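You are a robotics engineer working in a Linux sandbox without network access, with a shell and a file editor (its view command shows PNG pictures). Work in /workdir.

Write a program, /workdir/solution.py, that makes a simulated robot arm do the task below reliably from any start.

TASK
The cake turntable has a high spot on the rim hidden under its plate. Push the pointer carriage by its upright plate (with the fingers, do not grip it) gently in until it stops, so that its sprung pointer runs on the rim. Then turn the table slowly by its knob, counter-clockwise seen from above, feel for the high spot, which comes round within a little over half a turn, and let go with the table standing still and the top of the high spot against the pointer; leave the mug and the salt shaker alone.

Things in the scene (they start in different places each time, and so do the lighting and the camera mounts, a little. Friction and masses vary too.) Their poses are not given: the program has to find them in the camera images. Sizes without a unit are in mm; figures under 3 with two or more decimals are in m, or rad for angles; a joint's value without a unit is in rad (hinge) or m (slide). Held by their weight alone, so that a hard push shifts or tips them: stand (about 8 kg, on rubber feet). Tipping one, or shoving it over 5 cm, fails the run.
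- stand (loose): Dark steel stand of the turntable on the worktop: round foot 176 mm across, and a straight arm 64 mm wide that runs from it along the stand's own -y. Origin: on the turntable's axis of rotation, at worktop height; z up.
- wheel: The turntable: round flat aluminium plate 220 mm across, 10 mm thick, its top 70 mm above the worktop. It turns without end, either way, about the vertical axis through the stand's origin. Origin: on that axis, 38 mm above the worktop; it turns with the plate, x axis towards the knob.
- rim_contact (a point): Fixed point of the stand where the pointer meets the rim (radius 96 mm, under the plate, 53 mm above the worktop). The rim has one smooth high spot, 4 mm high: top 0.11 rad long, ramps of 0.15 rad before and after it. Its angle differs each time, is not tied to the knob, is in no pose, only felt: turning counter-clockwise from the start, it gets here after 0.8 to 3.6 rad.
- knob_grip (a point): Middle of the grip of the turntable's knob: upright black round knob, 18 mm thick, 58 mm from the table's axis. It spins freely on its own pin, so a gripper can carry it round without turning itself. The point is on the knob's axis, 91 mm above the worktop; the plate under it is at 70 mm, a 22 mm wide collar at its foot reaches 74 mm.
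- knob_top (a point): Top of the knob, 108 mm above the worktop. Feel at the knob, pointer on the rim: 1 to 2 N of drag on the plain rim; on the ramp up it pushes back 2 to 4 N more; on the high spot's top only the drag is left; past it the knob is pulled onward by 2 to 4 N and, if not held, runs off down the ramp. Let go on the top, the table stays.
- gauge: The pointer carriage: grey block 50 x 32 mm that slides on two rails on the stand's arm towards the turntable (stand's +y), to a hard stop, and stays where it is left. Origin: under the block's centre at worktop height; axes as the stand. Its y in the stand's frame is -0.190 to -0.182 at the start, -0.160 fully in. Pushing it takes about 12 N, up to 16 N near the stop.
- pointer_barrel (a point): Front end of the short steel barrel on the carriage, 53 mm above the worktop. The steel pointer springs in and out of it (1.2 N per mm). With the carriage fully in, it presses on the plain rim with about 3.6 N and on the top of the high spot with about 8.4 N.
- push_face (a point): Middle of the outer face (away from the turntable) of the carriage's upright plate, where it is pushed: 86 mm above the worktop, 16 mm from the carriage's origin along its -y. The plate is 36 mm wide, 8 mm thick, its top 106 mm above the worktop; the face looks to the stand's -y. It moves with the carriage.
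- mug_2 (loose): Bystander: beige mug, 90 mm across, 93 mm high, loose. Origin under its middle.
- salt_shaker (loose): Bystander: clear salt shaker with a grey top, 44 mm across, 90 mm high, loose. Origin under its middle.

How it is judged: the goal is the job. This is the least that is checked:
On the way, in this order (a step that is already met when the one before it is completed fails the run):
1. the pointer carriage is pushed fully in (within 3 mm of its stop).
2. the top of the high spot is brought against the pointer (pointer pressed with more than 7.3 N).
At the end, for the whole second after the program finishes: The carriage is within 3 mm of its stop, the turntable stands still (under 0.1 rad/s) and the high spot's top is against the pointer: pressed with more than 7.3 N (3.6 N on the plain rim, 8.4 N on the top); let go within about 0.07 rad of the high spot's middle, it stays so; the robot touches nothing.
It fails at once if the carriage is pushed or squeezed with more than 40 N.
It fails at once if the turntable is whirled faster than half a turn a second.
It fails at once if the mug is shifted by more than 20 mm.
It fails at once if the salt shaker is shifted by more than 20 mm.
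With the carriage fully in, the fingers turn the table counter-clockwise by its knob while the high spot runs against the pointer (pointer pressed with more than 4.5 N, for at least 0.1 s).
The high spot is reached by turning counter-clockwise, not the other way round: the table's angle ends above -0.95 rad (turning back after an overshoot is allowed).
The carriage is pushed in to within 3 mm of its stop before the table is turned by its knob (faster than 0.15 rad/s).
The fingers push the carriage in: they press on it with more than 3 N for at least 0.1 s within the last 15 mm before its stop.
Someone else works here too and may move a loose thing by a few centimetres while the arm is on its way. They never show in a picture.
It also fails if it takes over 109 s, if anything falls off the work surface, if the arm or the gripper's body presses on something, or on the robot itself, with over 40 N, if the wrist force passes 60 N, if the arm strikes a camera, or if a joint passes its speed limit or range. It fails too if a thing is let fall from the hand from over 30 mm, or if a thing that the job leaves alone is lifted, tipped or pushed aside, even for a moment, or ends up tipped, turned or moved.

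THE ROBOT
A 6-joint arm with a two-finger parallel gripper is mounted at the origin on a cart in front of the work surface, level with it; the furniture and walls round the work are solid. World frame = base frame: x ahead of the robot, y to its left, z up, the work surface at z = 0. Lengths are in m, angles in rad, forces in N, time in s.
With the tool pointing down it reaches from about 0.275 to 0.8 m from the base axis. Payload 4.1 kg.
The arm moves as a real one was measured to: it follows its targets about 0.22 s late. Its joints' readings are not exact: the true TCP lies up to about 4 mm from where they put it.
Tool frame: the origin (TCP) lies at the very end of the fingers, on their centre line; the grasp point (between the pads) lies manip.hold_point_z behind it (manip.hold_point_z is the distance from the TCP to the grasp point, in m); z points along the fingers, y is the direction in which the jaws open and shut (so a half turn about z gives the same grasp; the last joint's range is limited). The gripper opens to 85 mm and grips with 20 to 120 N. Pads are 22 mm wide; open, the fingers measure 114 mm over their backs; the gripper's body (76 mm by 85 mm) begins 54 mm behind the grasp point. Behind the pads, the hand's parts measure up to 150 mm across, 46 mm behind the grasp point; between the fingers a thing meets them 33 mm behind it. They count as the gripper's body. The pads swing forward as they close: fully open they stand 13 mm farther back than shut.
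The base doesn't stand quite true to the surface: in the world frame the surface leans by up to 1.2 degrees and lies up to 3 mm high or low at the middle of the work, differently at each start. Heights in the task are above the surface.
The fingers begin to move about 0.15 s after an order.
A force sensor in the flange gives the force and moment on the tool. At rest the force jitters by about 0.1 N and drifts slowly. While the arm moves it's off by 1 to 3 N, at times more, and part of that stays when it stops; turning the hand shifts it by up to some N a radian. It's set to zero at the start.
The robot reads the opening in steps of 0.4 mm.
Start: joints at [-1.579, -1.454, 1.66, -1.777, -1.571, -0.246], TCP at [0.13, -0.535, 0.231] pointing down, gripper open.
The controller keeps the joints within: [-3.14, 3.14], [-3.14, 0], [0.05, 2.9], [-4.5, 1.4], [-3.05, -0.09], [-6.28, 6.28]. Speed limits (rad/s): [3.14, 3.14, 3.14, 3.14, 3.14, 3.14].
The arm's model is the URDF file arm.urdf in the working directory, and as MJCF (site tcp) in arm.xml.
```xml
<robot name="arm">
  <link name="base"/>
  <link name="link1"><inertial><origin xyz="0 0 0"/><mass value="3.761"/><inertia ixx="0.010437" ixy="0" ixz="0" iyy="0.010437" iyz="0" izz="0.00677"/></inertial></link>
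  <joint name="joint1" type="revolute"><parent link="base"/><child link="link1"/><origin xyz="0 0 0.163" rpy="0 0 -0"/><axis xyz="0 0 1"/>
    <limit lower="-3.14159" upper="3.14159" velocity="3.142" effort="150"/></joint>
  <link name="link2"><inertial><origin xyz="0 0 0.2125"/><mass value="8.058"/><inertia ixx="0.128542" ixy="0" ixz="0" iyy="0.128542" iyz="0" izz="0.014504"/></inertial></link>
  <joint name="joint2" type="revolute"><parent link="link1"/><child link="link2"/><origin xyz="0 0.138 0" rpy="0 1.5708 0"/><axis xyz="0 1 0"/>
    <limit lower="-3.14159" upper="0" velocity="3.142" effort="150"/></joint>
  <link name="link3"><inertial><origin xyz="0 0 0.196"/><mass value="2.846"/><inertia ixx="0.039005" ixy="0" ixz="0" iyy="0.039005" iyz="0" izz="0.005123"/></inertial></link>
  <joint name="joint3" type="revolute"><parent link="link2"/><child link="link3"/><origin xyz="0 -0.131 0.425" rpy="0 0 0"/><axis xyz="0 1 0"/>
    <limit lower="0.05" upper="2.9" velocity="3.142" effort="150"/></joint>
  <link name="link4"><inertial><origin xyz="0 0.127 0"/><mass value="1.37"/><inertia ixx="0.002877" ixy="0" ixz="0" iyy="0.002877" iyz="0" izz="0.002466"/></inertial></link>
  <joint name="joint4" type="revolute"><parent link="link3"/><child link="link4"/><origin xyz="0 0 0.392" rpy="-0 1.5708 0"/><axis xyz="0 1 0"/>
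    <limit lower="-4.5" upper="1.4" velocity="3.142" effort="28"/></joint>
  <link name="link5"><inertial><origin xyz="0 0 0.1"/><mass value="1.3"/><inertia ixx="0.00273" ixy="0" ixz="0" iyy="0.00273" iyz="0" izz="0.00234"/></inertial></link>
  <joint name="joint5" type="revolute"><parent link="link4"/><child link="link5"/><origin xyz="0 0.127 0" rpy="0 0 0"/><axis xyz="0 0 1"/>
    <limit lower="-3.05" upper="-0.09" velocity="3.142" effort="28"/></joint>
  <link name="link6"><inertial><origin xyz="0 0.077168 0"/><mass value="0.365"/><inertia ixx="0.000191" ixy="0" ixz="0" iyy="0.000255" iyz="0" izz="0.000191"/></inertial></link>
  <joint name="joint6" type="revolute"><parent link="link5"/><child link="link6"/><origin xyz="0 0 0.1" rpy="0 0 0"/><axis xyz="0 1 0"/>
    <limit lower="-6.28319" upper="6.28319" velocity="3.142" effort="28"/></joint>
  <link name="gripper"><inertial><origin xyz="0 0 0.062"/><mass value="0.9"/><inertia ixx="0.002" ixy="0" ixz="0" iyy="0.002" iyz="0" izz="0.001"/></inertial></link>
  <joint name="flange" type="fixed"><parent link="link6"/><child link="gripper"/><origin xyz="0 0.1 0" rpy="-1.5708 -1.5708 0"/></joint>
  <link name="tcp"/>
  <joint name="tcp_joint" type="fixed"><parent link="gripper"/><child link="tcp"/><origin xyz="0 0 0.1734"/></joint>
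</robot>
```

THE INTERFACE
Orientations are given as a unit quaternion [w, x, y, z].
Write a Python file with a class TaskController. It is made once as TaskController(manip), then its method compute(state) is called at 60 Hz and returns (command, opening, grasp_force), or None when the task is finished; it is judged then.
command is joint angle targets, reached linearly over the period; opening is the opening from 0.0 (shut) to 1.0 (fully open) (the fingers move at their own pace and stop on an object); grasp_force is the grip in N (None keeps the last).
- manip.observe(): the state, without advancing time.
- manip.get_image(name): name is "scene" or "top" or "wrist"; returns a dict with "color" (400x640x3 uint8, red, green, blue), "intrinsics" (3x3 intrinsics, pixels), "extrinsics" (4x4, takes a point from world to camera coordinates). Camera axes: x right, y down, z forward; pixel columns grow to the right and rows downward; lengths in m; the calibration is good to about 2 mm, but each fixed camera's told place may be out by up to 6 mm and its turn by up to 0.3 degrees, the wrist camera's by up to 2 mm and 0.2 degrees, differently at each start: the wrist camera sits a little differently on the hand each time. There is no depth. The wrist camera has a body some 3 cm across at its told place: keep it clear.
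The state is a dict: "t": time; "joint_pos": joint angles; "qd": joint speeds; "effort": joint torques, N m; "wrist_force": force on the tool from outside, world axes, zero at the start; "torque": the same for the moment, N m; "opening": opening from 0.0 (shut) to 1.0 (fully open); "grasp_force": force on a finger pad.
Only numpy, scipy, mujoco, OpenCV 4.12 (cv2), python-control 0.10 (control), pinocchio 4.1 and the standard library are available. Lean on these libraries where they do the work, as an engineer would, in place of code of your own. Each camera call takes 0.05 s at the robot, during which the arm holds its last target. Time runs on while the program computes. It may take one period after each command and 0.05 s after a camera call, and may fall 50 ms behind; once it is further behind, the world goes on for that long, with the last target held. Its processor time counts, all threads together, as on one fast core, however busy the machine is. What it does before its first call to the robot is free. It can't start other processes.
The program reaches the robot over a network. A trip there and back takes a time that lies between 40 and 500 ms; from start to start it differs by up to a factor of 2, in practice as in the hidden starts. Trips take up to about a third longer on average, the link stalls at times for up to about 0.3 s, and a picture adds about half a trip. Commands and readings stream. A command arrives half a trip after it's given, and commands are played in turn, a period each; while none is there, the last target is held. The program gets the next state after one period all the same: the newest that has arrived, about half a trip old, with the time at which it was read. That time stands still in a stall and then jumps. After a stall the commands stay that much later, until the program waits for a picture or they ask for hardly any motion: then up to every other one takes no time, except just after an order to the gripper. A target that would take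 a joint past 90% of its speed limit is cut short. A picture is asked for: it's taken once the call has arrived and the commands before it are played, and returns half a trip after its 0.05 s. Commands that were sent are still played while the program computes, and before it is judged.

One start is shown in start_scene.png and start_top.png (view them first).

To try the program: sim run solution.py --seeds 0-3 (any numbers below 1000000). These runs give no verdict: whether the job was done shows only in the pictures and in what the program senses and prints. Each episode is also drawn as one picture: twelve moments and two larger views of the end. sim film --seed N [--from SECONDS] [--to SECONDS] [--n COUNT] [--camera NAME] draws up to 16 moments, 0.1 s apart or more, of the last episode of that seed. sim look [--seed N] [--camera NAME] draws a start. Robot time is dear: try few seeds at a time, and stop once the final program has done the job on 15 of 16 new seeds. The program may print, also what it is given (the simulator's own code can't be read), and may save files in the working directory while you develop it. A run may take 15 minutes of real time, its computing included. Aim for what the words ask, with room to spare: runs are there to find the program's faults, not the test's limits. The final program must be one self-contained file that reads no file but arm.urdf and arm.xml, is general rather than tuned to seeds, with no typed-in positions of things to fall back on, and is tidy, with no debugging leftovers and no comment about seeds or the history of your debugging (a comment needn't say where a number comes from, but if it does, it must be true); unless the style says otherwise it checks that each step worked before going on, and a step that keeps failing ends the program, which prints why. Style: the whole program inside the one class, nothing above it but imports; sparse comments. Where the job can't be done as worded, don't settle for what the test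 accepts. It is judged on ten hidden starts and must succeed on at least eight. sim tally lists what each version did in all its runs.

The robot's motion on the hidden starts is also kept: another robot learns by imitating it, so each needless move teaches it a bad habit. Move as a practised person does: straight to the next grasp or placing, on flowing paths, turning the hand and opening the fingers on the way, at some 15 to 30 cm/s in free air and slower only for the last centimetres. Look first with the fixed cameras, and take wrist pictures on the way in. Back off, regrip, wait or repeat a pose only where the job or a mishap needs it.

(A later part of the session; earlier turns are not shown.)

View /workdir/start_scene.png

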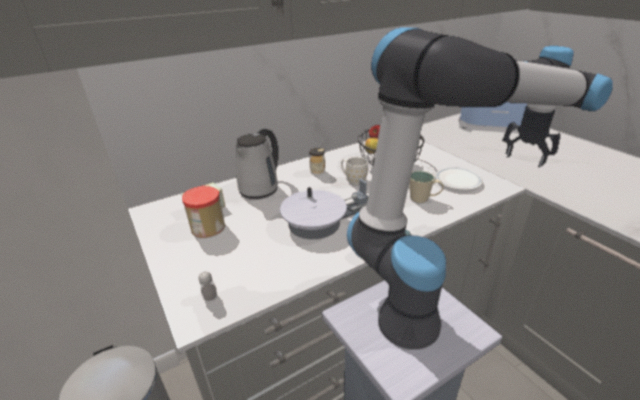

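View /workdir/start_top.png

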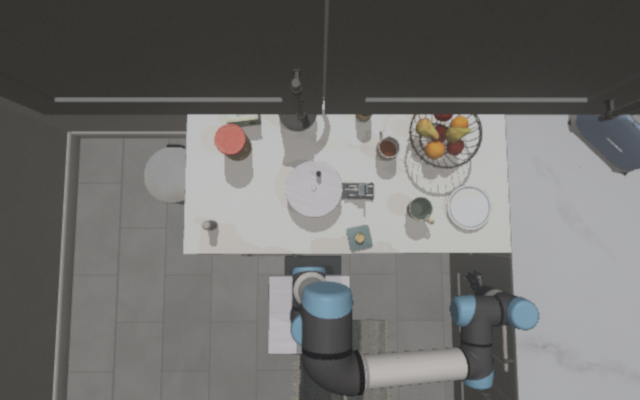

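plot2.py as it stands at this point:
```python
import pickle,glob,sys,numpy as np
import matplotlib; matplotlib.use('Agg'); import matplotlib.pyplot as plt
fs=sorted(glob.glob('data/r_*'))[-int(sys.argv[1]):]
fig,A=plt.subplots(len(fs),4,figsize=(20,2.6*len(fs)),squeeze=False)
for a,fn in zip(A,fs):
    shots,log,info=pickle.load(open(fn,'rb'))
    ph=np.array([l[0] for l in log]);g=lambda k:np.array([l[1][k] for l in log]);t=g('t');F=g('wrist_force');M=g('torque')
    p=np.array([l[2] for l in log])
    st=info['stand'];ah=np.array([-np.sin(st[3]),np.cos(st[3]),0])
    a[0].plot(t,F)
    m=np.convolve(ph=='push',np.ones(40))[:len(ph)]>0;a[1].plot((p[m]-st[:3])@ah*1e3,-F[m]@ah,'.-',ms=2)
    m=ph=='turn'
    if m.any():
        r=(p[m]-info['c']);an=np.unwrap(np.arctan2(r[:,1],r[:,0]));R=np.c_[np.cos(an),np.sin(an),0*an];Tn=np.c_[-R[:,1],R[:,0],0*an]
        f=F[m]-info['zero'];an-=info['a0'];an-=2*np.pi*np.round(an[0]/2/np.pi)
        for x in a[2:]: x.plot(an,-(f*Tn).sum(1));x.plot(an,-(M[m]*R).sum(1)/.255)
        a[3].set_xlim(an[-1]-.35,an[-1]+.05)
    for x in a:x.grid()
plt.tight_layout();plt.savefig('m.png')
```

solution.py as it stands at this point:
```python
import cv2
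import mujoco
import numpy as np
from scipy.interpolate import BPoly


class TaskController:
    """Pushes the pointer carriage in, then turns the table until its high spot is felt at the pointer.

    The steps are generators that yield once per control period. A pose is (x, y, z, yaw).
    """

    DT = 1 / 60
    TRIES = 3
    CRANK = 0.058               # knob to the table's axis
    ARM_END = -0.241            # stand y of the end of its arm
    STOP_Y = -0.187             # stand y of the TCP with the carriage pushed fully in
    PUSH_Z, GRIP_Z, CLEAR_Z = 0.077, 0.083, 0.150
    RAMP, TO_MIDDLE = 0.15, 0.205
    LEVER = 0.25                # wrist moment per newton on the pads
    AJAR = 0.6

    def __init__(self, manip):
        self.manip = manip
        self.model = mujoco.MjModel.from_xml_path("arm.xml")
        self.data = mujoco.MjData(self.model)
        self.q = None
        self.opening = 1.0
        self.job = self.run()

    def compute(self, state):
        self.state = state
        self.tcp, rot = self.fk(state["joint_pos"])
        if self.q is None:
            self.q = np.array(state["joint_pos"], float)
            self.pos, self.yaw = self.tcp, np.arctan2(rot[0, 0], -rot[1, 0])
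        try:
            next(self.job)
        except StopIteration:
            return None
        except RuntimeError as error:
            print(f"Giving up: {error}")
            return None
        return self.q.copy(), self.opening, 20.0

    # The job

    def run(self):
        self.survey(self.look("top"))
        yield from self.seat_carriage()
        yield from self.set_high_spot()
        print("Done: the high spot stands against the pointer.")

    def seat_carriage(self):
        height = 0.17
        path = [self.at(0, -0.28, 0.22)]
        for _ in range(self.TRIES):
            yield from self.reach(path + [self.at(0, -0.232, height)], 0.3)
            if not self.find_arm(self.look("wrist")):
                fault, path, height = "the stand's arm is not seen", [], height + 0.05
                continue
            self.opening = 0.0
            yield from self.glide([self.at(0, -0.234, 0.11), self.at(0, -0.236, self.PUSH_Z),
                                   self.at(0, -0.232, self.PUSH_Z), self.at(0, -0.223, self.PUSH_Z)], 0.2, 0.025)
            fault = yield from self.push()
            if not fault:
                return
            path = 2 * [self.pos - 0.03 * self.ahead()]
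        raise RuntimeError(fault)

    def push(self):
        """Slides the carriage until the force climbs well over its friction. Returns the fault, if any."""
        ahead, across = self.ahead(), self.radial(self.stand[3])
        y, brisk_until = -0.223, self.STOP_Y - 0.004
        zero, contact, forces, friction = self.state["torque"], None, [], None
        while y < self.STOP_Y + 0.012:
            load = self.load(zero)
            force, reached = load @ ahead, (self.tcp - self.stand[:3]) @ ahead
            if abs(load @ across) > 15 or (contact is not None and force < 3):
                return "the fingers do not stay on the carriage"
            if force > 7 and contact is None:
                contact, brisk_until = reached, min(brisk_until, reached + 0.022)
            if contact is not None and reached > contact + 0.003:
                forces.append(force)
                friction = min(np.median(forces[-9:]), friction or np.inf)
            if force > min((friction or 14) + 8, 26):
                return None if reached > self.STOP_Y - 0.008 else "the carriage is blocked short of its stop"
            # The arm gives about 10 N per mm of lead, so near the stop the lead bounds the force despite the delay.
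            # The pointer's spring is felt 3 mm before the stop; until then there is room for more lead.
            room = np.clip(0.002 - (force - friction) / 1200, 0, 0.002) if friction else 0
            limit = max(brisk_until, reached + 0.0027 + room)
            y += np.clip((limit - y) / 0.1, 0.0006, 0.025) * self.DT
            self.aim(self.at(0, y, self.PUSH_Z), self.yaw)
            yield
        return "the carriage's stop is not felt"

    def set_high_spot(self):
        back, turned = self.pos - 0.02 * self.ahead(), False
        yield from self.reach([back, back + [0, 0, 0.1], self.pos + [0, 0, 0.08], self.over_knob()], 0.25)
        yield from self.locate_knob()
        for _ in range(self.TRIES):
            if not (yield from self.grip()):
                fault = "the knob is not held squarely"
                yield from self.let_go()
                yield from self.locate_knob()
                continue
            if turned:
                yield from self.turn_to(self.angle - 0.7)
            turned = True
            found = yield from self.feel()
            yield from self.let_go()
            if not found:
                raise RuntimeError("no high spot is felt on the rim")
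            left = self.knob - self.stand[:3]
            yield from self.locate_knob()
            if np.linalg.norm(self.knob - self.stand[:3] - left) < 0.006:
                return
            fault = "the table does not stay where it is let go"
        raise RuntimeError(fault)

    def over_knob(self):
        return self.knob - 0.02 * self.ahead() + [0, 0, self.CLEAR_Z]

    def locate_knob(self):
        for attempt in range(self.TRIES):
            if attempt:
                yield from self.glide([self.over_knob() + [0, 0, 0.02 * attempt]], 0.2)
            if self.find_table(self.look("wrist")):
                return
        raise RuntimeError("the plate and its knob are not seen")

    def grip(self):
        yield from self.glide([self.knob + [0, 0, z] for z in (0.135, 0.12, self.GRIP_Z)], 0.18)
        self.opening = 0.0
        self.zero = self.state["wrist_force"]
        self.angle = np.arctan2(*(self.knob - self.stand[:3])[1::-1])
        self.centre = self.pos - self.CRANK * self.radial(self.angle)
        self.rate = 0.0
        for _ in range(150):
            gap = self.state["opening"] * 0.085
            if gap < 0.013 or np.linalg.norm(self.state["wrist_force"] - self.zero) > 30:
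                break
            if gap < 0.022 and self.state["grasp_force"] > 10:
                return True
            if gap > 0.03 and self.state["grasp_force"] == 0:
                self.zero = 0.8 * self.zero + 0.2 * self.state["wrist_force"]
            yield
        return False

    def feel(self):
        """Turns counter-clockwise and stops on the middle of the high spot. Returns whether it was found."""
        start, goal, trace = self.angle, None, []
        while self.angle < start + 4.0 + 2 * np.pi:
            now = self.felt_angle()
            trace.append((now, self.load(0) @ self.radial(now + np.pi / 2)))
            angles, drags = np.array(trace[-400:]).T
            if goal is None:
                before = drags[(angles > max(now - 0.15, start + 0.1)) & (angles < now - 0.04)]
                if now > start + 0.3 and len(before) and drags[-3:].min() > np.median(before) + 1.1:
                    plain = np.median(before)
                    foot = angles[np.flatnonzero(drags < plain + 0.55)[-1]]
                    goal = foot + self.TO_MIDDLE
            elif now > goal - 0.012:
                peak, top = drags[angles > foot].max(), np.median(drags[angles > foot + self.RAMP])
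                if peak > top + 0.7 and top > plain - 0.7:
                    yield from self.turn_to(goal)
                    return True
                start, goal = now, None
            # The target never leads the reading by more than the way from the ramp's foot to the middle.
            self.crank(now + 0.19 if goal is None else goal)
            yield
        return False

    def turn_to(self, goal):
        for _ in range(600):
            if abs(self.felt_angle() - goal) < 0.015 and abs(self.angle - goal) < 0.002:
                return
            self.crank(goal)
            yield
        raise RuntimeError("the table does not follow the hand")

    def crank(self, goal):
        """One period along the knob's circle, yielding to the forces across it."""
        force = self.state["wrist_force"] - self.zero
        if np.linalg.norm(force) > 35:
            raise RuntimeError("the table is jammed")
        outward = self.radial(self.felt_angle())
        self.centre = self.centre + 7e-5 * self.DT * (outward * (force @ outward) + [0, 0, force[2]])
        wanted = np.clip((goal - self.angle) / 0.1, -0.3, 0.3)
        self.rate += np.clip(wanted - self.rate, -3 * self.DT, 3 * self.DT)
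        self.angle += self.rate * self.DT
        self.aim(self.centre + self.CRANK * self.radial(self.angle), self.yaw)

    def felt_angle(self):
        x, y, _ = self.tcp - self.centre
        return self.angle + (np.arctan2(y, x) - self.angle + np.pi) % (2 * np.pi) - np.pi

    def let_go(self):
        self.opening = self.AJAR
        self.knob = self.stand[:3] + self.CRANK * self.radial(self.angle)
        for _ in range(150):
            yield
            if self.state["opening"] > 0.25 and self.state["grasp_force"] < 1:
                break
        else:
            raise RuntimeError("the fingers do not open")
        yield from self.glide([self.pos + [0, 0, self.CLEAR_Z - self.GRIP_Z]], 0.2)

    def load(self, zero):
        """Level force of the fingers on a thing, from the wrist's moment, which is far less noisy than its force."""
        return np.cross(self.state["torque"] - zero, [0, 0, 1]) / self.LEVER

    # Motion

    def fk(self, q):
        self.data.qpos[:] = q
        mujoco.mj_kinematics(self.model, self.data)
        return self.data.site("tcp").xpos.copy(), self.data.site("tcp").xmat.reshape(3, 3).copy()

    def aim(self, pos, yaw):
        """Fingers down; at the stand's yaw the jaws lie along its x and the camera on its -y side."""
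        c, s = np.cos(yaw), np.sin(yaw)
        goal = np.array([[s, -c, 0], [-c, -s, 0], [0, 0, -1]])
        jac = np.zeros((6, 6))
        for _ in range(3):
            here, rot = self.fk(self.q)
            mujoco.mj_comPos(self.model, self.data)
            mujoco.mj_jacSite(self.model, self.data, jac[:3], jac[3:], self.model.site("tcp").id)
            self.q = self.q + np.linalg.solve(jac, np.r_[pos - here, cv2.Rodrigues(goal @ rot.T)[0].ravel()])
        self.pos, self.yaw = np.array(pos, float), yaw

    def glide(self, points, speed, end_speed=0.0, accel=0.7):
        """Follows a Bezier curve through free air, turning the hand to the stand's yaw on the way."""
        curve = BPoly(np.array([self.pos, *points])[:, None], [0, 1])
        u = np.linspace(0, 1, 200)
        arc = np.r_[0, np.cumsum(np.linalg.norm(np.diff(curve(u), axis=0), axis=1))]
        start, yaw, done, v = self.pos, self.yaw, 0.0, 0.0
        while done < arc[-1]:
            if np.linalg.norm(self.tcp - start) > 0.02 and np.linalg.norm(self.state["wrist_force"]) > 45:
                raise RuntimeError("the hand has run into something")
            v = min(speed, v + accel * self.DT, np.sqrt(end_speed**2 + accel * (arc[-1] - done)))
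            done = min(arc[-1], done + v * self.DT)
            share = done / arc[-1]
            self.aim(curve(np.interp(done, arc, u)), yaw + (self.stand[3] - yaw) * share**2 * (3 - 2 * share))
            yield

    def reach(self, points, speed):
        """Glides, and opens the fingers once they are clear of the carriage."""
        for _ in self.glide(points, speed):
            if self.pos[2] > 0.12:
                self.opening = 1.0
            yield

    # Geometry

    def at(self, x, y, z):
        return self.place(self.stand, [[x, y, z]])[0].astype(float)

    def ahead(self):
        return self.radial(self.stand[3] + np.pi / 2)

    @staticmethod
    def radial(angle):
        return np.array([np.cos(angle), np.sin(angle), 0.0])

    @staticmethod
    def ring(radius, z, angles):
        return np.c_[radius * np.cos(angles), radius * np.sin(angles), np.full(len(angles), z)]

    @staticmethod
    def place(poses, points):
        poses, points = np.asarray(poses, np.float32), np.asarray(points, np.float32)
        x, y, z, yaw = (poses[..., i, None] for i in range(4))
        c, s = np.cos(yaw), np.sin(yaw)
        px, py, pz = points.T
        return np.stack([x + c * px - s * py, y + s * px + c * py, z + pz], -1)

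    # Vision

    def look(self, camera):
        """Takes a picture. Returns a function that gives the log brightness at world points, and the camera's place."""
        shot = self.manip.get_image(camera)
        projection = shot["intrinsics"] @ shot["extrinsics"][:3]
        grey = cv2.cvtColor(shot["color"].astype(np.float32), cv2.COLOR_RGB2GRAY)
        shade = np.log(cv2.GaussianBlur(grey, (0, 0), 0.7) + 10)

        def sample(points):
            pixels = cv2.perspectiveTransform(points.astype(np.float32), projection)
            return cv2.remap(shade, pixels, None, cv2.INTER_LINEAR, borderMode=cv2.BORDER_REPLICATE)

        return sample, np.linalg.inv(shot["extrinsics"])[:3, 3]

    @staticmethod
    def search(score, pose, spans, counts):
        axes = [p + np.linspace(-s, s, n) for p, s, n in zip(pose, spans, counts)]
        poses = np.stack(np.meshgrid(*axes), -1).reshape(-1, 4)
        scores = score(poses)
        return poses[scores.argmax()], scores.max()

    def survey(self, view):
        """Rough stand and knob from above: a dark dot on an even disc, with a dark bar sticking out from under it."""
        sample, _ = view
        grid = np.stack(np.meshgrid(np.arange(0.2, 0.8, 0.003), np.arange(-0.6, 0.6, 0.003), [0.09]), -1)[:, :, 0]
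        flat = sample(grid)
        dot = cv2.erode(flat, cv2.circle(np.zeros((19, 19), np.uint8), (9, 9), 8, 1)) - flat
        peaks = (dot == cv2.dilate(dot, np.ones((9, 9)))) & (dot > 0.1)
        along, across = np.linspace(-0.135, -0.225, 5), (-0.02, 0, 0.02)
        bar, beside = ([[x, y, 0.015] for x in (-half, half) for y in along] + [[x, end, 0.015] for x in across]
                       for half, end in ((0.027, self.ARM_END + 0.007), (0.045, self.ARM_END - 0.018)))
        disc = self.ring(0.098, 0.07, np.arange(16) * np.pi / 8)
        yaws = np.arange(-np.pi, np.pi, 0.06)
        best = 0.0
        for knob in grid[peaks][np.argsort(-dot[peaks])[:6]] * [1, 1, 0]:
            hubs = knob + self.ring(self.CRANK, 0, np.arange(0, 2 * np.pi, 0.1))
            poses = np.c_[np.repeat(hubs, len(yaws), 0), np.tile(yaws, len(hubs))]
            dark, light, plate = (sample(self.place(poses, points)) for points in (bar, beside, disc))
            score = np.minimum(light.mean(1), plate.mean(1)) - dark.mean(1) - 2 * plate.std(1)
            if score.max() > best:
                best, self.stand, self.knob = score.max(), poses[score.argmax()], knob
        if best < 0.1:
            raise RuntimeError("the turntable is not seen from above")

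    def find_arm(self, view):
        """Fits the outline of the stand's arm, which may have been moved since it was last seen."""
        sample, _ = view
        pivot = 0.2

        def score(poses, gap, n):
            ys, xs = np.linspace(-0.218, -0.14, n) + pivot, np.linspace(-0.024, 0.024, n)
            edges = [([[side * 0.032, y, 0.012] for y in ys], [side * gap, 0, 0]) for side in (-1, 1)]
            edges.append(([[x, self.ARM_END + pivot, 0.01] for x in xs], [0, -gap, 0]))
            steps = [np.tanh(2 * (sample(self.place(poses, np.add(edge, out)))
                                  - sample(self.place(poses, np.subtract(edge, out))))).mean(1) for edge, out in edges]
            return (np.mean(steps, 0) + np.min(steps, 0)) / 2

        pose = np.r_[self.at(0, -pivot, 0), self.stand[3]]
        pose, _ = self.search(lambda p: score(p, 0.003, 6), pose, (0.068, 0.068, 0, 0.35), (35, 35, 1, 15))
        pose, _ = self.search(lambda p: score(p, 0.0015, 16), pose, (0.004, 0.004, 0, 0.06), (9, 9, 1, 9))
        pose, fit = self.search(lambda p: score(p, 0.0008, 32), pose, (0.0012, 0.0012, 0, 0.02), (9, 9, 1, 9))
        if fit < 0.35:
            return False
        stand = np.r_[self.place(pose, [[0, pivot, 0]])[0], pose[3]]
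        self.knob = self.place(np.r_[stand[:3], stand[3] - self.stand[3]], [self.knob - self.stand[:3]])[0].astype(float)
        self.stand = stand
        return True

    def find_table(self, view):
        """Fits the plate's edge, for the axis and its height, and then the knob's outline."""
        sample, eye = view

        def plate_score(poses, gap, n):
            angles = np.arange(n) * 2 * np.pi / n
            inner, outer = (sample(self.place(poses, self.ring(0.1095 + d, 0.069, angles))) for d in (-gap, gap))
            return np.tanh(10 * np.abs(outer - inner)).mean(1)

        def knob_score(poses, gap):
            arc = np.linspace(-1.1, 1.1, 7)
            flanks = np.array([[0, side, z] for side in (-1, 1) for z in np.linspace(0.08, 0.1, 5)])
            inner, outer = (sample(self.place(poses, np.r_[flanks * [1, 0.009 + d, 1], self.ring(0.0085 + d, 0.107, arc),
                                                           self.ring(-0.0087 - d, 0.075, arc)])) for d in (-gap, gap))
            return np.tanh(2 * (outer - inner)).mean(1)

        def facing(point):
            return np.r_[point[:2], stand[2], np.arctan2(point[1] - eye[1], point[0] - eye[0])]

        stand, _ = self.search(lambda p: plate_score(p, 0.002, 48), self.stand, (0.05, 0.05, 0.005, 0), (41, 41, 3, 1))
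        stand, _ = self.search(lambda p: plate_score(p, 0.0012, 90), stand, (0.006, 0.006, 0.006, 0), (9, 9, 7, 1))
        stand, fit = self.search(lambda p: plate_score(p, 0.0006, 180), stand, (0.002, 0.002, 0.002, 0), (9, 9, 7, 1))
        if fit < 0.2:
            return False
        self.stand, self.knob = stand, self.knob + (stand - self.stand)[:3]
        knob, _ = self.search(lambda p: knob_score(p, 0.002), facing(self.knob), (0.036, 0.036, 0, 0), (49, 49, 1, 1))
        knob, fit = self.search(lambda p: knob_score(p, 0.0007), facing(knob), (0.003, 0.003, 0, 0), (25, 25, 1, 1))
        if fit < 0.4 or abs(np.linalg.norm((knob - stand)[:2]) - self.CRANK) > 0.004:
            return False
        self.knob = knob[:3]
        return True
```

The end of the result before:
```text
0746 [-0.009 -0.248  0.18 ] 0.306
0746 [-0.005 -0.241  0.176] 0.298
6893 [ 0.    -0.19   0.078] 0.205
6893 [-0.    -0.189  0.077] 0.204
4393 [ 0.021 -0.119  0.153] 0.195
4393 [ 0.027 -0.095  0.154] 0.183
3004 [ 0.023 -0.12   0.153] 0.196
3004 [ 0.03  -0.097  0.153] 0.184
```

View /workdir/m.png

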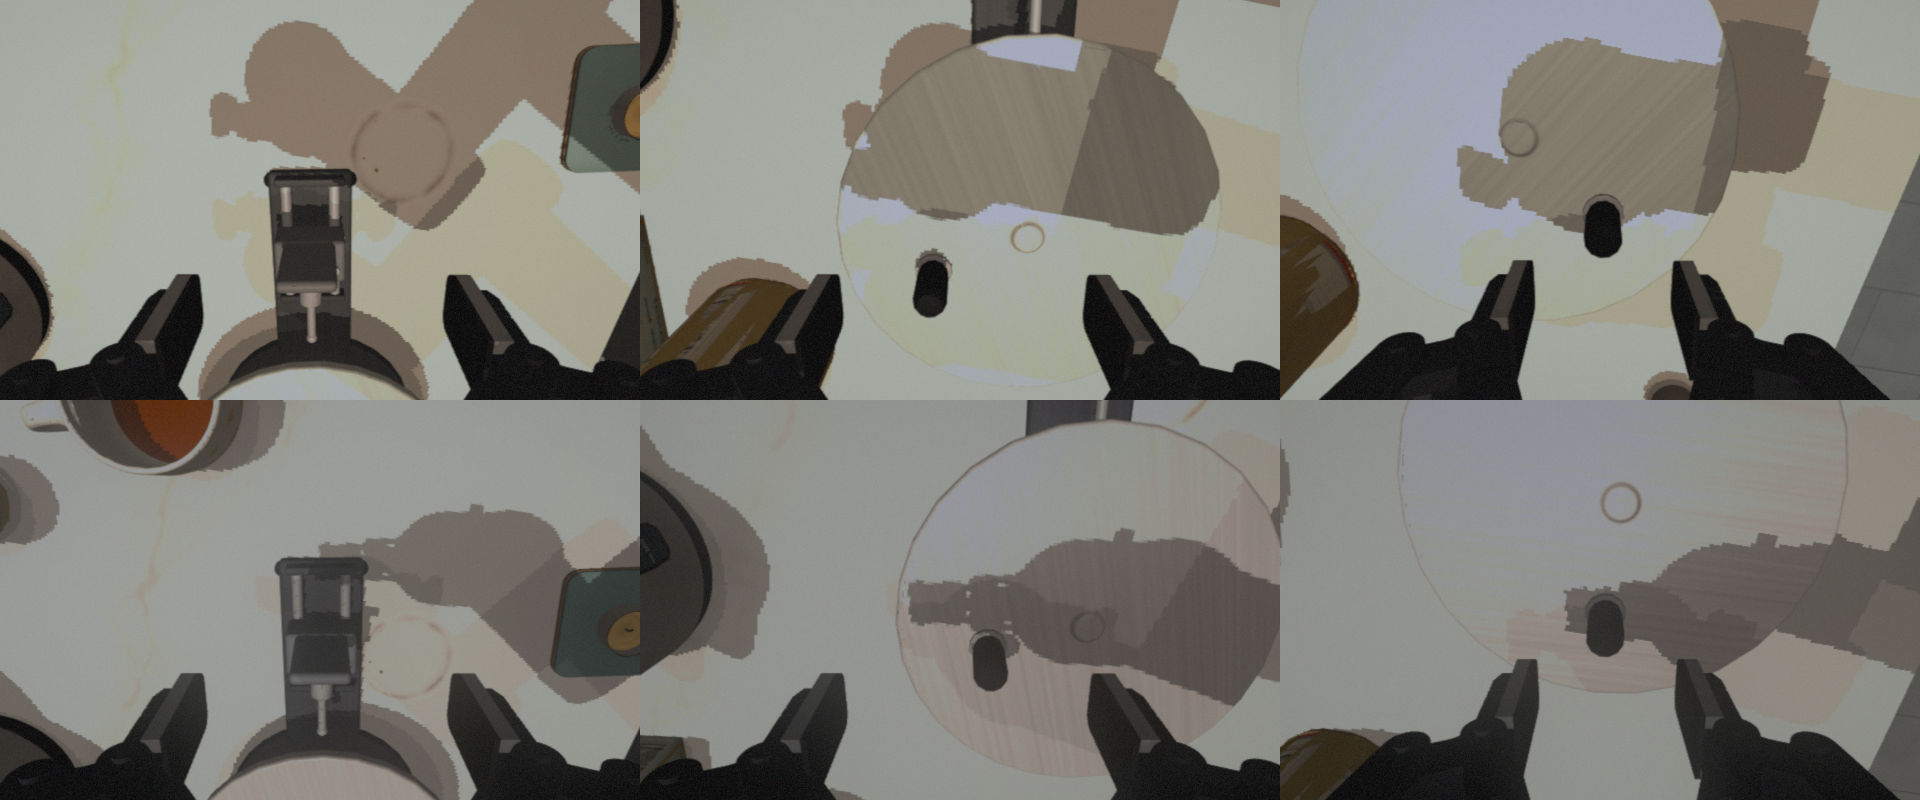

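```bash
cd /workdir; python - <<'E'
s=open('solution.py').read()
a=s.index('    DT = 1'); b=s.index('    def compute')
s=s[:a]+'''    DT = 1 / 60
    TRIES = 3
    CRANK = 0.058               # knob to the table's axis
    ARM_END = -0.241            # stand y of the end of its arm
    STOP_Y = -0.187             # stand y of the TCP with the carriage pushed fully in
    PUSH_Z, GRIP_Z, LOOK_Z, CLEAR_Z = 0.081, 0.083, 0.122, 0.150
    TO_FALL = 0.108             # from the ramp's foot to where its push has fallen to 70 % of its peak
    TO_TOP, TO_MIDDLE = 0.15, 0.205
    LEVER = 0.25                # wrist moment per newton on the pads

    def __init__(self, manip):
        self.manip = manip
        self.model = mujoco.MjModel.from_xml_path("arm.xml")
        self.data = mujoco.MjData(self.model)
        self.state = self.tcp = None                    # readings
        self.q = self.pos = self.yaw = None             # targets
        self.opening = 1.0
        self.stand = self.knob = None                   # the stand's pose; the knob's axis at worktop height
        self.centre = self.angle = self.rate = None     # the hand's circle while it holds the knob
        self.zero = None
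        self.job = self.run()

'''+s[b:]
a=s.index('    def seat_carriage'); b=s.index('    def felt_angle')
s=s[:a]+'''    def seat_carriage(self):
        path, height = [self.at(0, -0.27, 0.22)], self.LOOK_Z
        for _ in range(self.TRIES):
            yield from self.reach(path + [self.at(0, -0.232, height)], 0.3)
            # The fingers are still open for the picture and shut while it is worked on.
            self.opening = 0.0
            yield
            if not self.find_arm(self.look("wrist")):
                fault, path, height = "the stand's arm is not seen", [], height + 0.06
                continue
            yield from self.glide([self.at(0, -0.233, 0.115), self.at(0, -0.234, self.PUSH_Z),
                                   self.at(0, -0.231, self.PUSH_Z), self.at(0, -0.223, self.PUSH_Z)], 0.2, 0.025)
            fault = yield from self.push()
            if not fault:
                return
            path, height = 2 * [self.pos - 0.04 * self.ahead()], self.CLEAR_Z
        raise RuntimeError(fault)

    def push(self):
        """Slides the carriage until the force climbs well over its friction. Returns the fault, if any."""
        ahead, across = self.ahead(), self.radial(self.stand[3])
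        y, brisk_until, end = -0.223, self.STOP_Y - 0.004, self.STOP_Y + 0.012
        zero, contact, forces, friction = self.state["torque"], None, [], None
        while y < end:
            load = self.load(zero)
            force, reached = load @ ahead, (self.tcp - self.stand[:3]) @ ahead
            if abs(load @ across) > 15 or (contact is not None and force < 3) or (forces and force > forces[-1] + 10):
                return "the fingers do not rest steadily on the carriage"
            if force > 7 and contact is None:
                contact, brisk_until, end = reached, min(brisk_until, reached + 0.022), reached + 0.04
            if contact is not None and reached > contact + 0.003:
                forces.append(force)
                friction = min(np.median(forces[-9:]), friction or np.inf)
            if force > min((friction or 14) + 7, 26):
                seated = reached > min(self.STOP_Y - 0.006, contact + 0.021)
                return None if seated else "the carriage is blocked short of its stop"
            # The arm gives about 10 N per mm of lead, so near the stop the lead bounds the force despite the delay.
            # The pointer's spring is felt 3 mm before the stop; until then there is room for more lead.
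            room = np.clip(0.002 - (force - friction) / 1200, 0, 0.002) if friction else 0
            limit = max(brisk_until, reached + 0.0027 + room)
            y += np.clip((limit - y) / 0.1, 0.0006, 0.025) * self.DT
            self.aim(self.at(0, y, self.PUSH_Z), self.yaw)
            yield
        return "the carriage's stop is not felt"

    def set_high_spot(self):
        back, turned = self.pos - 0.02 * self.ahead(), False
        yield from self.reach([back, back + [0, 0, 0.1], self.pos + [0, 0, 0.08], self.over_knob()], 0.25)
        for _ in range(self.TRIES):
            yield from self.locate_knob()
            fault = yield from self.grip()
            if not fault and turned:
                fault = yield from self.turn_to(self.angle - 0.9)
            if not fault:
                turned = True
                fault = yield from self.feel()
            yield from self.let_go()
            if not fault:
                left = self.knob
                if self.find_knob(self.look("wrist")) and np.linalg.norm(self.knob - left) < 0.005:
                    return
                fault = "the table does not stay where it is let go"
        raise RuntimeError(fault)

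    def over_knob(self):
        return self.knob - 0.02 * self.ahead() + [0, 0, self.CLEAR_Z]

    def locate_knob(self):
        for attempt in range(self.TRIES):
            if attempt:
                yield from self.glide([self.over_knob() + [0, 0, 0.03 * attempt]], 0.2)
            view = self.look("wrist")
            if self.find_plate(view) and self.find_knob(view):
                return
        raise RuntimeError("the plate and its knob are not seen")

    def grip(self):
        """Comes down over the knob and takes it. Returns the fault, if any."""
        yield from self.glide([self.knob + [0, 0, z] for z in (0.135, 0.12, self.GRIP_Z)], 0.18)
        self.opening = 0.0
        self.zero = self.state["wrist_force"]
        self.angle, self.rate = np.arctan2(*(self.knob - self.stand[:3])[1::-1]), 0.0
        self.centre = self.pos - self.CRANK * self.radial(self.angle)
        for _ in range(120):
            gap, squeeze = self.state["opening"] * 0.085, self.state["grasp_force"]
            if gap < 0.013 or self.strain() > 35:
                break
            if gap < 0.022 and squeeze > 10 and self.strain() < 20:
                return None
            if gap > 0.03 and squeeze < 0.5:
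                self.zero = 0.8 * self.zero + 0.2 * self.state["wrist_force"]
            yield
        return "the knob is not held squarely"

    def feel(self):
        """Turns counter-clockwise and stops on the middle of the high spot. Returns the fault, if any."""
        start, end, foot, trace = self.angle, self.angle + 4.0 + 2 * np.pi, None, []
        while self.angle < end:
            if self.strain() > 25:
                return "the knob does not follow the hand"
            now = self.felt_angle()
            trace.append((now, self.load(0) @ self.radial(now + np.pi / 2)))
            angles, drags = np.array(trace[-400:]).T
            if foot is None:
                before = drags[(angles > max(now - 0.2, start + 0.1)) & (angles < now - 0.04)]
                if now > start + 0.3 and len(before) and drags[-3:].min() > np.median(before) + 1.1:
                    plain = np.median(before)
                    foot, doubt = self.last_of(angles, drags < plain + 0.55)
            else:
                peak = drags[angles >= foot].max()
                if doubt > 0.02 and drags[-1] - plain < 0.7 * (peak - plain):
                    # A stall of the link hid the ramp's foot: place it from where the push falls off.
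                    fall, gap = self.last_of(angles, drags - plain >= 0.7 * (peak - plain))
                    if gap < doubt:
                        foot, doubt = fall - self.TO_FALL, gap
                if now > foot + self.TO_MIDDLE - 0.012:
                    top = np.median(drags[angles > foot + self.TO_TOP])
                    if plain - 0.7 < top < peak - 0.7:
                        return (yield from self.turn_to(foot + self.TO_MIDDLE))
                    start, foot = now, None
            # The target never leads the reading by more than the way from the ramp's foot to the middle.
            self.crank(now + 0.19 if foot is None else foot + self.TO_MIDDLE)
            yield
        return "no high spot is felt on the rim"

    @staticmethod
    def last_of(angles, holds):
        """The angle at which a condition last ceased to hold, and the gap between the readings there."""
        i = np.flatnonzero(holds)[-1]
        return (angles[i] + angles[i + 1]) / 2, angles[i + 1] - angles[i]

    def turn_to(self, goal):
        for _ in range(600):
            if abs(self.felt_angle() - goal) < 0.015 and abs(self.angle - goal) < 0.002:
                return None
            if self.strain() > 25:
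                break
            self.crank(goal)
            yield
        return "the knob does not follow the hand"

    def crank(self, goal):
        """One period along the knob's circle, giving way to the forces across it."""
        force, outward = self.state["wrist_force"] - self.zero, self.radial(self.felt_angle())
        self.centre = self.centre + 7e-5 * self.DT * (outward * (force @ outward) + [0, 0, force[2]])
        wanted = np.clip((goal - self.angle) / 0.1, -0.3, 0.3)
        self.rate += np.clip(wanted - self.rate, -3 * self.DT, 3 * self.DT)
        self.angle += self.rate * self.DT
        self.aim(self.centre + self.CRANK * self.radial(self.angle), self.yaw)

'''+s[b:]
s=s.replace("self.opening = self.AJAR\n        self.knob","self.opening = 1.0\n        self.knob")
s=s.replace('''    def load(self, zero):''','''    def strain(self):
        return np.linalg.norm(self.state["wrist_force"] - self.zero)

    def load(self, zero):''')
s=s.replace("if self.pos[2] > 0.12:","if self.pos[2] > 0.115:")
a=s.index('    def find_table')
s=s[:a]+'''    def find_plate(self, view):
        """Fits the plate's edge, which gives the axis and, by its size in the picture, the height."""
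        sample, _ = view

        def score(poses, gap, n):
            angles = np.arange(n) * 2 * np.pi / n
            inner, outer = (sample(self.place(poses, self.ring(0.1095 + d, 0.069, angles))) for d in (-gap, gap))
            return np.tanh(10 * np.abs(outer - inner)).mean(1)

        pose, _ = self.search(lambda p: score(p, 0.002, 48), self.stand, (0.05, 0.05, 0.005, 0), (41, 41, 3, 1))
        pose, _ = self.search(lambda p: score(p, 0.0012, 90), pose, (0.006, 0.006, 0.006, 0), (9, 9, 7, 1))
        pose, fit = self.search(lambda p: score(p, 0.0006, 180), pose, (0.002, 0.002, 0.002, 0), (9, 9, 7, 1))
        if fit < 0.2:
            return False
        self.stand, self.knob = pose, self.knob + (pose - self.stand)[:3]
        return True

    def find_knob(self, view):
        """Fits the knob's outline: its two flanks, the far edge of its top and the near edge of its foot."""
        sample, eye = view
        arc = np.linspace(-1.1, 1.1, 7)
        flanks = np.array([[0, side, z] for side in (-1, 1) for z in np.linspace(0.08, 0.1, 5)])

        def outline(grow):
            return np.r_[flanks * [1, 0.009 + grow, 1], self.ring(0.0085 + grow, 0.107, arc),
                         self.ring(-0.0087 - grow, 0.075, arc)]

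        def score(poses, gap):
            poses[:, 3] = np.arctan2(poses[:, 1] - eye[1], poses[:, 0] - eye[0])
            inner, outer = (sample(self.place(poses, outline(d))) for d in (-gap, gap))
            return np.tanh(2 * (outer - inner)).mean(1)

        pose, _ = self.search(lambda p: score(p, 0.002), np.r_[self.knob, 0], (0.036, 0.036, 0, 0), (49, 49, 1, 1))
        pose, fit = self.search(lambda p: score(p, 0.0007), pose, (0.003, 0.003, 0, 0), (25, 25, 1, 1))
        if fit < 0.4 or abs(np.linalg.norm((pose - self.stand)[:2]) - self.CRANK) > 0.005:
            return False
        self.knob = pose[:3]
        return True
'''
open('solution.py','w').write(s)
w=open('wrap.txt').read()
a=w.index('    def find_table'); b=w.index('    def push')
w=w[:a]+'''    def find_plate(s, v):
        old = s.stand; return s.rep('plate', old, super().find_plate(v))
    def find_knob(s, v):
        k = s.knob; r = super().find_knob(v); print('knob', r, ((s.knob - k) * 1e3).round(1), 'r=%.1f' % (1e3 * np.linalg.norm((s.knob - s.stand[:3])[:2])), s.fits); s.fits = []; return r
'''+w[b:]
open('wrap.txt','w').write(w)
E
cat solution.py wrap.txt > dev.py; sim run dev.py --seeds 10-13; python plot2.py 4
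```

View /workdir/m.png

```text
seed 10: ran (23.32 s)
  peaks (forces smoothed over 0.04 s; joint_speed as a share of its limit): {'wrist_N': 23.22, 'joint_speed': 0.31}
  printed:
    arm True t=2.4 [ 0.5027  0.0102  0.     -0.2016] shift [-1.  -3.7  0.   0. ] r=58.0 [0.9, 0.89, 0.78]
    push None stop -186.8 took 3.1
    plate True t=8.0 [ 0.5042  0.0102  0.0017 -0.2016] shift [ 1.5 -0.   1.7  0. ] r=58.0 [0.67, 0.68, 0.6]
    knob True [1.5 1.8 0. ] r=59.1 [0.98, 0.75]
    feel None turned 2.838 centre [-0.7 -0.8  1.2]
    knob True [ 1.3 -0.3  0. ] r=56.8 [0.99, 0.84]
    Done: the high spot stands against the pointer.
    data/r_1799216512847144684.pkl
seed 11: ran (19.63 s)
  peaks (forces smoothed over 0.04 s; joint_speed as a share of its limit): {'wrist_N': 24.9, 'joint_speed': 0.34}
  printed:
    arm True t=2.4 [ 0.4757  0.0512  0.     -0.2766] shift [  7.2   1.5   0.  -15. ] r=58.0 [0.89, 0.87, 0.68]
    push None stop -185.7 took 3.5
    plate True t=8.2 [ 0.4767  0.0547 -0.0043 -0.2766] shift [ 1.   3.5 -4.3  0. ] r=58.0 [0.67, 0.63, 0.59]
    knob True [1.2 1.  0. ] r=58.4 [0.99, 0.83]
    feel None turned 1.788 centre [ 1.8 -0.1 -0.6]
    knob True [ 0.8 -1.3  0. ] r=57.2 [0.99, 0.91]
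    Done: the high spot stands against the pointer.
    data/r_1799216503957385388.pkl
seed 12: ran (23.47 s)
  peaks (forces smoothed over 0.04 s; joint_speed as a share of its limit): {'wrist_N': 24.34, 'joint_speed': 0.32}
  printed:
    arm True t=2.7 [ 0.4806  0.1131  0.     -0.1866] shift [-2.9 -7.7  0.  15. ] r=58.0 [0.93, 0.94, 0.89]
    push None stop -185.1 took 3.4
    plate True t=8.6 [ 0.4811  0.1121  0.001  -0.1866] shift [ 0.5 -1.   1.   0. ] r=58.0 [0.56, 0.52, 0.5]
    knob True [1.  7.3 0. ] r=56.3 [0.99, 0.9]
    feel None turned 2.796 centre [ 2.1  2.1 -2.1]
    knob True [-0.2  2.   0. ] r=59.4 [0.99, 0.88]
    Done: the high spot stands against the pointer.
    data/r_1799216509648955672.pkl
seed 13: ran (19.97 s)
  peaks (forces smoothed over 0.04 s; joint_speed as a share of its limit): {'wrist_N': 24.96, 'joint_speed': 0.3}; upsets: ['stand was moved 32 mm at 2.8 s']
  printed:
    arm True t=2.7 [ 0.478   0.0733  0.     -0.1266] shift [-26.3 -25.6   0.   15. ] r=58.0 [0.83, 0.74, 0.63]
    push None stop -185.6 took 3.1
    plate True t=8.1 [ 0.4815  0.0728  0.003  -0.1266] shift [ 3.5 -0.5  3.   0. ] r=58.0 [0.54, 0.56, 0.51]
    knob True [-0.8 -3.   0. ] r=58.9 [0.93, 0.67]
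    feel None turned 1.834 centre [ 1.6 -0.2  0.8]
    knob True [ 1.  -0.8  0. ] r=57.6 [0.91, 0.69]
    Done: the high spot stands against the pointer.
    data/r_1799216504536779668.pkl
seed 10 drawn, picture: /workdir/pics/film_18_10.png
seed 11 drawn, picture: /workdir/pics/film_18_11.png
seed 12 drawn, picture: /workdir/pics/film_18_12.png
seed 13 drawn, picture: /workdir/pics/film_18_13.png
4 run
```

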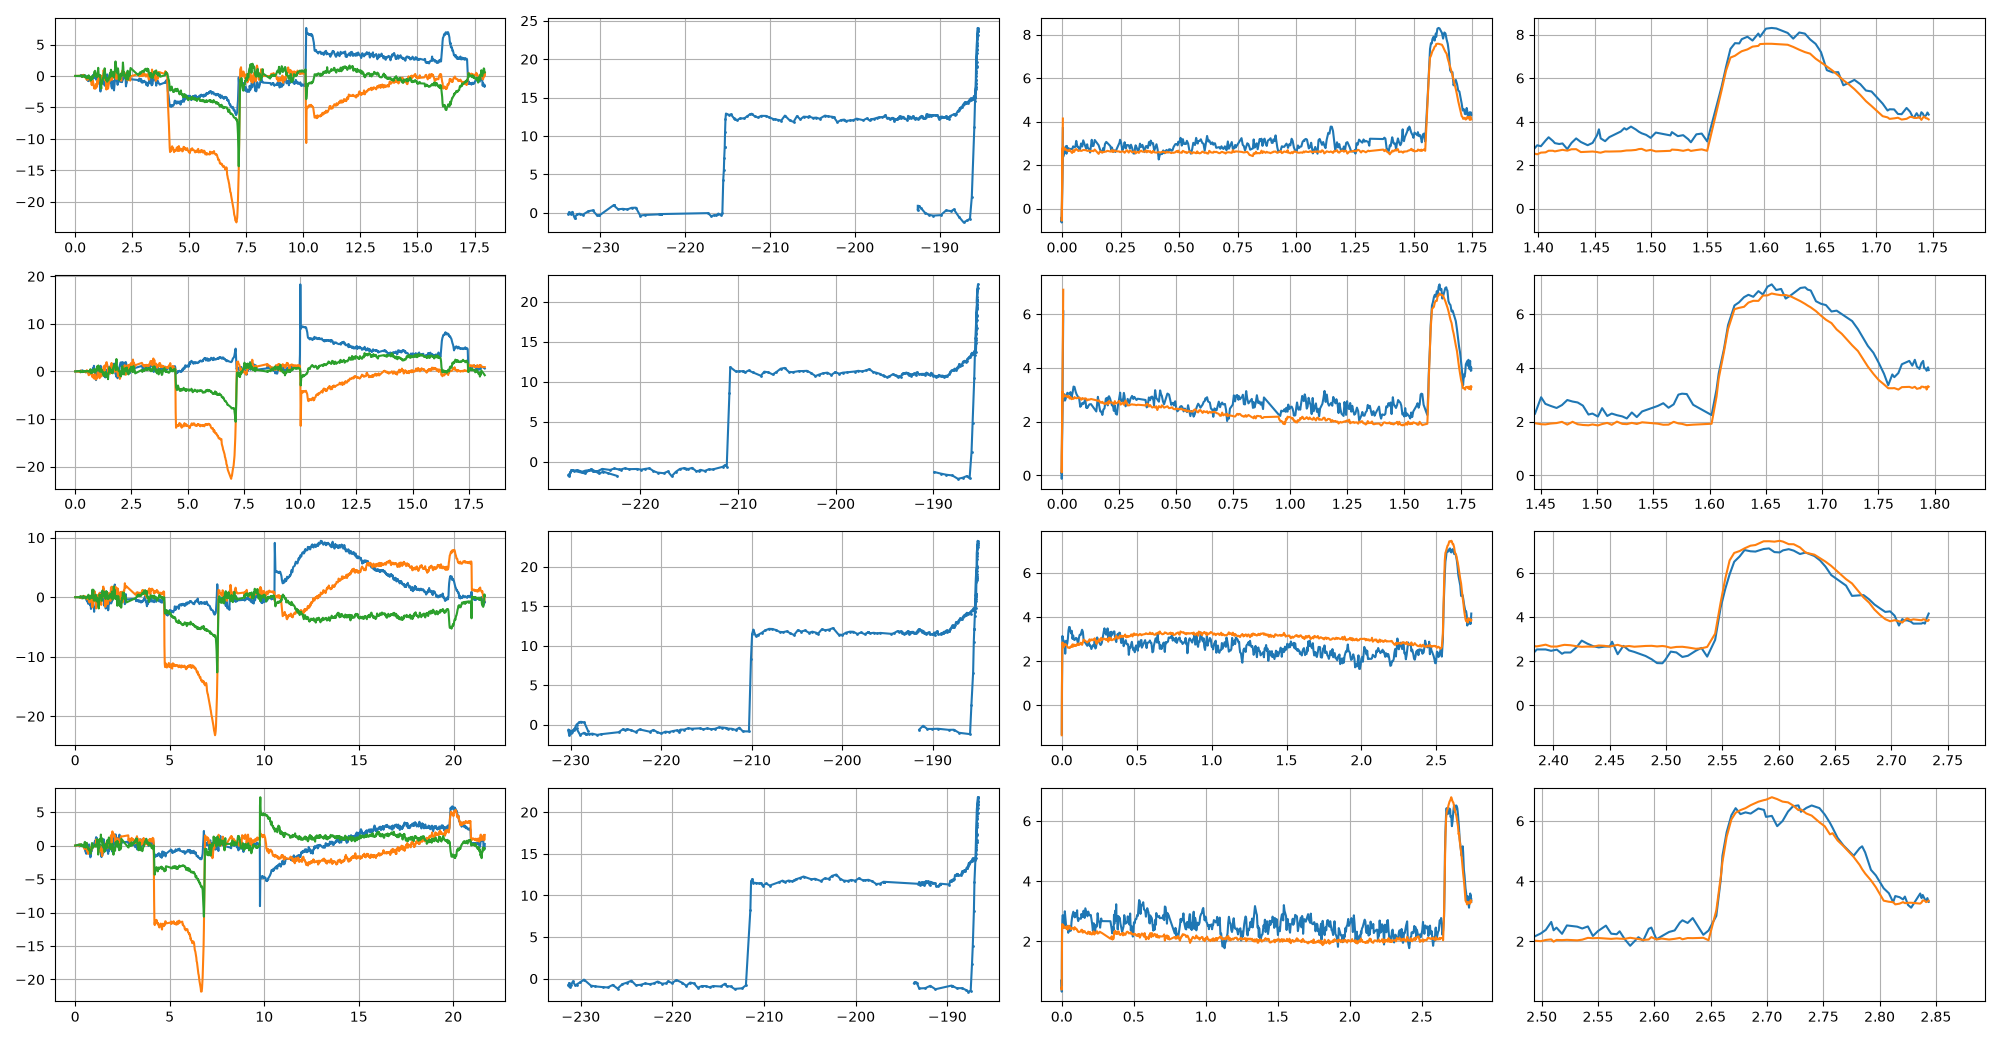

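```bash
cd /workdir; python - <<'E'
s=open('solution.py').read()
old=s[s.index('            yield from self.glide([self.at(0, -0.233, 0.115)'):s.index('            fault = yield from self.push()')]
s=s.replace(old,'''            descent = [(-0.233, self.LOOK_Z), (-0.234, 0.115), (-0.234, self.PUSH_Z), (-0.231, self.PUSH_Z),
                       (-0.223, self.PUSH_Z)]
            yield from self.glide([self.at(0, y, z) for y, z in descent], 0.2, 0.025)
''')
s=s.replace("            room = np.clip(0.002 - (force - friction) / 1200, 0, 0.002) if friction else 0\n","""            sliding = friction and reached > contact + 0.01
            room = np.clip(0.002 - (force - friction) / 1200, 0, 0.002) if sliding else 0
""")
open('solution.py','w').write(s)
E
cat solution.py wrap.txt > dev.py
cat dev.py > inj1.py; cat >> inj1.py <<'E'
B2=TaskController
class TaskController(B2):
    n=0; k=0
    def feel(s):
        s.n+=1; s.TO_MIDDLE=0.30 if s.n==1 else 0.205
        s.hide=s.n>1; s.held=None
        return (yield from super().feel())
    hide=False
    def compute(s,st):
        if s.hide and s.phase=='turn':
            if s.held is None:
                d=np.cross(st['torque'],[0,0,1])@s.radial(s.felt_angle()+np.pi/2)/.25
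                if s.felt_angle()>s.info['a0']+.3 and d>s.prev+0.4: s.held=[s.state,17]; print('stall')
                s.prev=d
            if s.held and s.held[1]>0: s.held[1]-=1; st=s.held[0]
        return super().compute(st)
    prev=9
    def last_of(s,a,h):
        r=Base.last_of(a,h); print('last_of',r); return r
    def find_arm(s,v):
        r=super().find_arm(v); s.k+=1
        if s.k==1: s.stand=s.stand+[0.03,-0.005,0,0]; s.knob=s.knob+[0.03,-0.005,0]
        return r
E
cat dev.py > inj2.py; cat >> inj2.py <<'E'
B2=TaskController
class TaskController(B2):
    n=0; k=0
    def grip(s):
        s.n+=1
        if s.n==1: s.stand=s.stand+[0.018,0.006,0,0]; s.knob=s.knob+[0.018,0.006,0]
        r=yield from super().grip(); print('grip',r); return r
    def find_arm(s,v):
        r=super().find_arm(v); s.k+=1
        if s.k==1: s.stand=s.stand+[0,-0.018,0,0]; s.knob=s.knob+[0,-0.018,0]
        return r
E
sim run inj1.py --seeds 9-9; sim run inj2.py --seeds 6-6; python plot2.py 2
```

View /workdir/m.png

```text
seed 9: ran (21.46 s)
  peaks (forces smoothed over 0.04 s; joint_speed as a share of its limit): {'wrist_N': 26.45, 'joint_speed': 0.21}; upsets: ['stand was moved 22 mm at 11.5 s']
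  printed:
    arm True t=2.7 [0.4984 0.0195 0.     0.1734] shift [-7.3 -5.2  0.  15. ] r=58.0 [0.85, 0.86, 0.72]
    push None stop -170.5 took 6.7
    plate True t=11.8 [ 0.4809  0.0105 -0.0013  0.1734] shift [-47.5  -4.   -1.3   0. ] r=58.0 [0.56, 0.55, 0.5]
    knob True [0.2 0.5 0. ] r=58.4 [0.9, 0.7]
    last_of (np.float64(1.401491353240245), np.float64(0.007053428308294585))
    feel None turned 1.322 centre [ 0.8 -0.   0.4]
    knob True [-0.2 -0.5  0. ] r=57.5 [0.83, 0.68]
    Done: the high spot stands against the pointer.
    data/r_1799216638378933228.pkl
seed 9 drawn, picture: /workdir/pics/film_19_9.png
1 run
seed 6: ran (27.05 s)
  peaks (forces smoothed over 0.04 s; joint_speed as a share of its limit): {'wrist_N': 24.68, 'joint_speed': 0.28}
  printed:
    arm True t=2.5 [ 0.49    0.0293  0.     -0.0766] shift [-0.7  1.7  0.   5. ] r=58.0 [0.89, 0.92, 0.87]
    push None stop -168.9 took 7.2
    plate True t=12.2 [ 0.4905  0.0278  0.005  -0.0766] shift [ 0.5 16.5  5.   0. ] r=58.0 [0.5, 0.54, 0.54]
    knob True [-1.   2.5  0. ] r=58.0 [0.99, 0.79]
    grip the knob is not held squarely
    plate True t=15.6 [ 0.49    0.0273  0.0067 -0.0766] shift [-18.5  -6.5   1.7   0. ] r=58.0 [0.37, 0.39, 0.36]
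    knob True [  5.2 -15.8   0. ] r=58.9 [0.99, 0.8]
    grip None
    feel None turned 1.752 centre [ 0.6 -0.3  0.8]
    knob True [ 0.8 -0.3  0. ] r=57.5 [0.99, 0.76]
    Done: the high spot stands against the pointer.
    data/r_1799216713289185716.pkl
seed 6 drawn, picture: /workdir/pics/film_20_6.png
1 run
```

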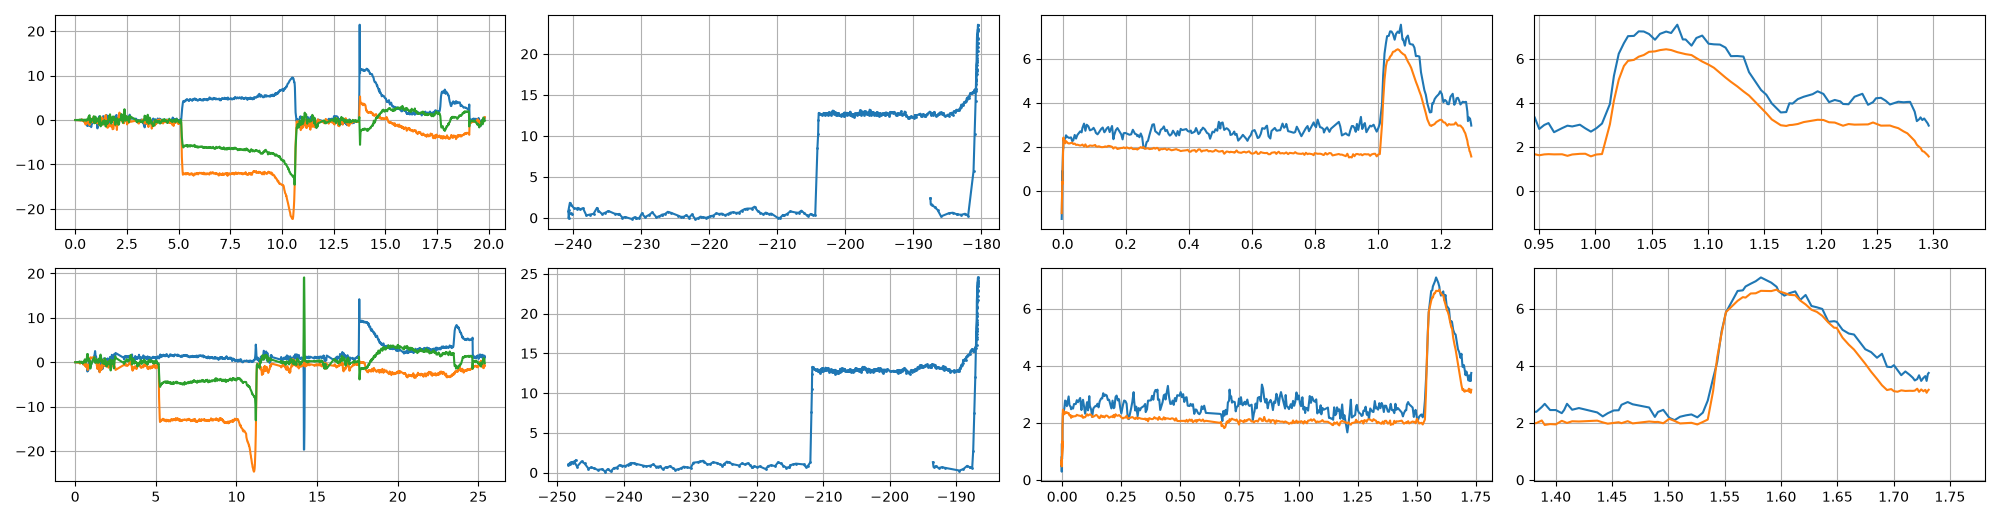

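```bash
cd /workdir; sed -i 's/s.TO_MIDDLE=0.30/s.TO_MIDDLE=0.37/; s/if s.k==1: s.stand/if s.k==-1: s.stand/' inj1.py; sim run inj1.py --seeds 9-9; python plot2.py 1
```

View /workdir/m.png

```text
seed 9: ran (17.97 s)
  peaks (forces smoothed over 0.04 s; joint_speed as a share of its limit): {'wrist_N': 28.91, 'joint_speed': 0.21}; upsets: ['stand was moved 22 mm at 7.8 s']
  printed:
    arm True t=2.7 [0.4984 0.0195 0.     0.1734] shift [-7.3 -5.2  0.  15. ] r=58.0 [0.85, 0.86, 0.72]
    push None stop -184.6 took 3.2
    plate True t=8.2 [0.4809 0.009  0.0007 0.1734] shift [-17.5 -10.5   0.7   0. ] r=58.0 [0.61, 0.63, 0.6]
    knob True [0.5 1.  0. ] r=58.8 [0.89, 0.64]
    last_of (np.float64(1.4101411557882004), np.float64(0.004581753441710745))
    feel None turned 1.394 centre [0.8 0.2 0.4]
    knob True [-2.3 -0.5  0. ] r=58.0 [0.83, 0.64]
    Done: the high spot stands against the pointer.
    data/r_1799216771092895895.pkl
seed 9 drawn, picture: /workdir/pics/film_21_9.png
1 run
```

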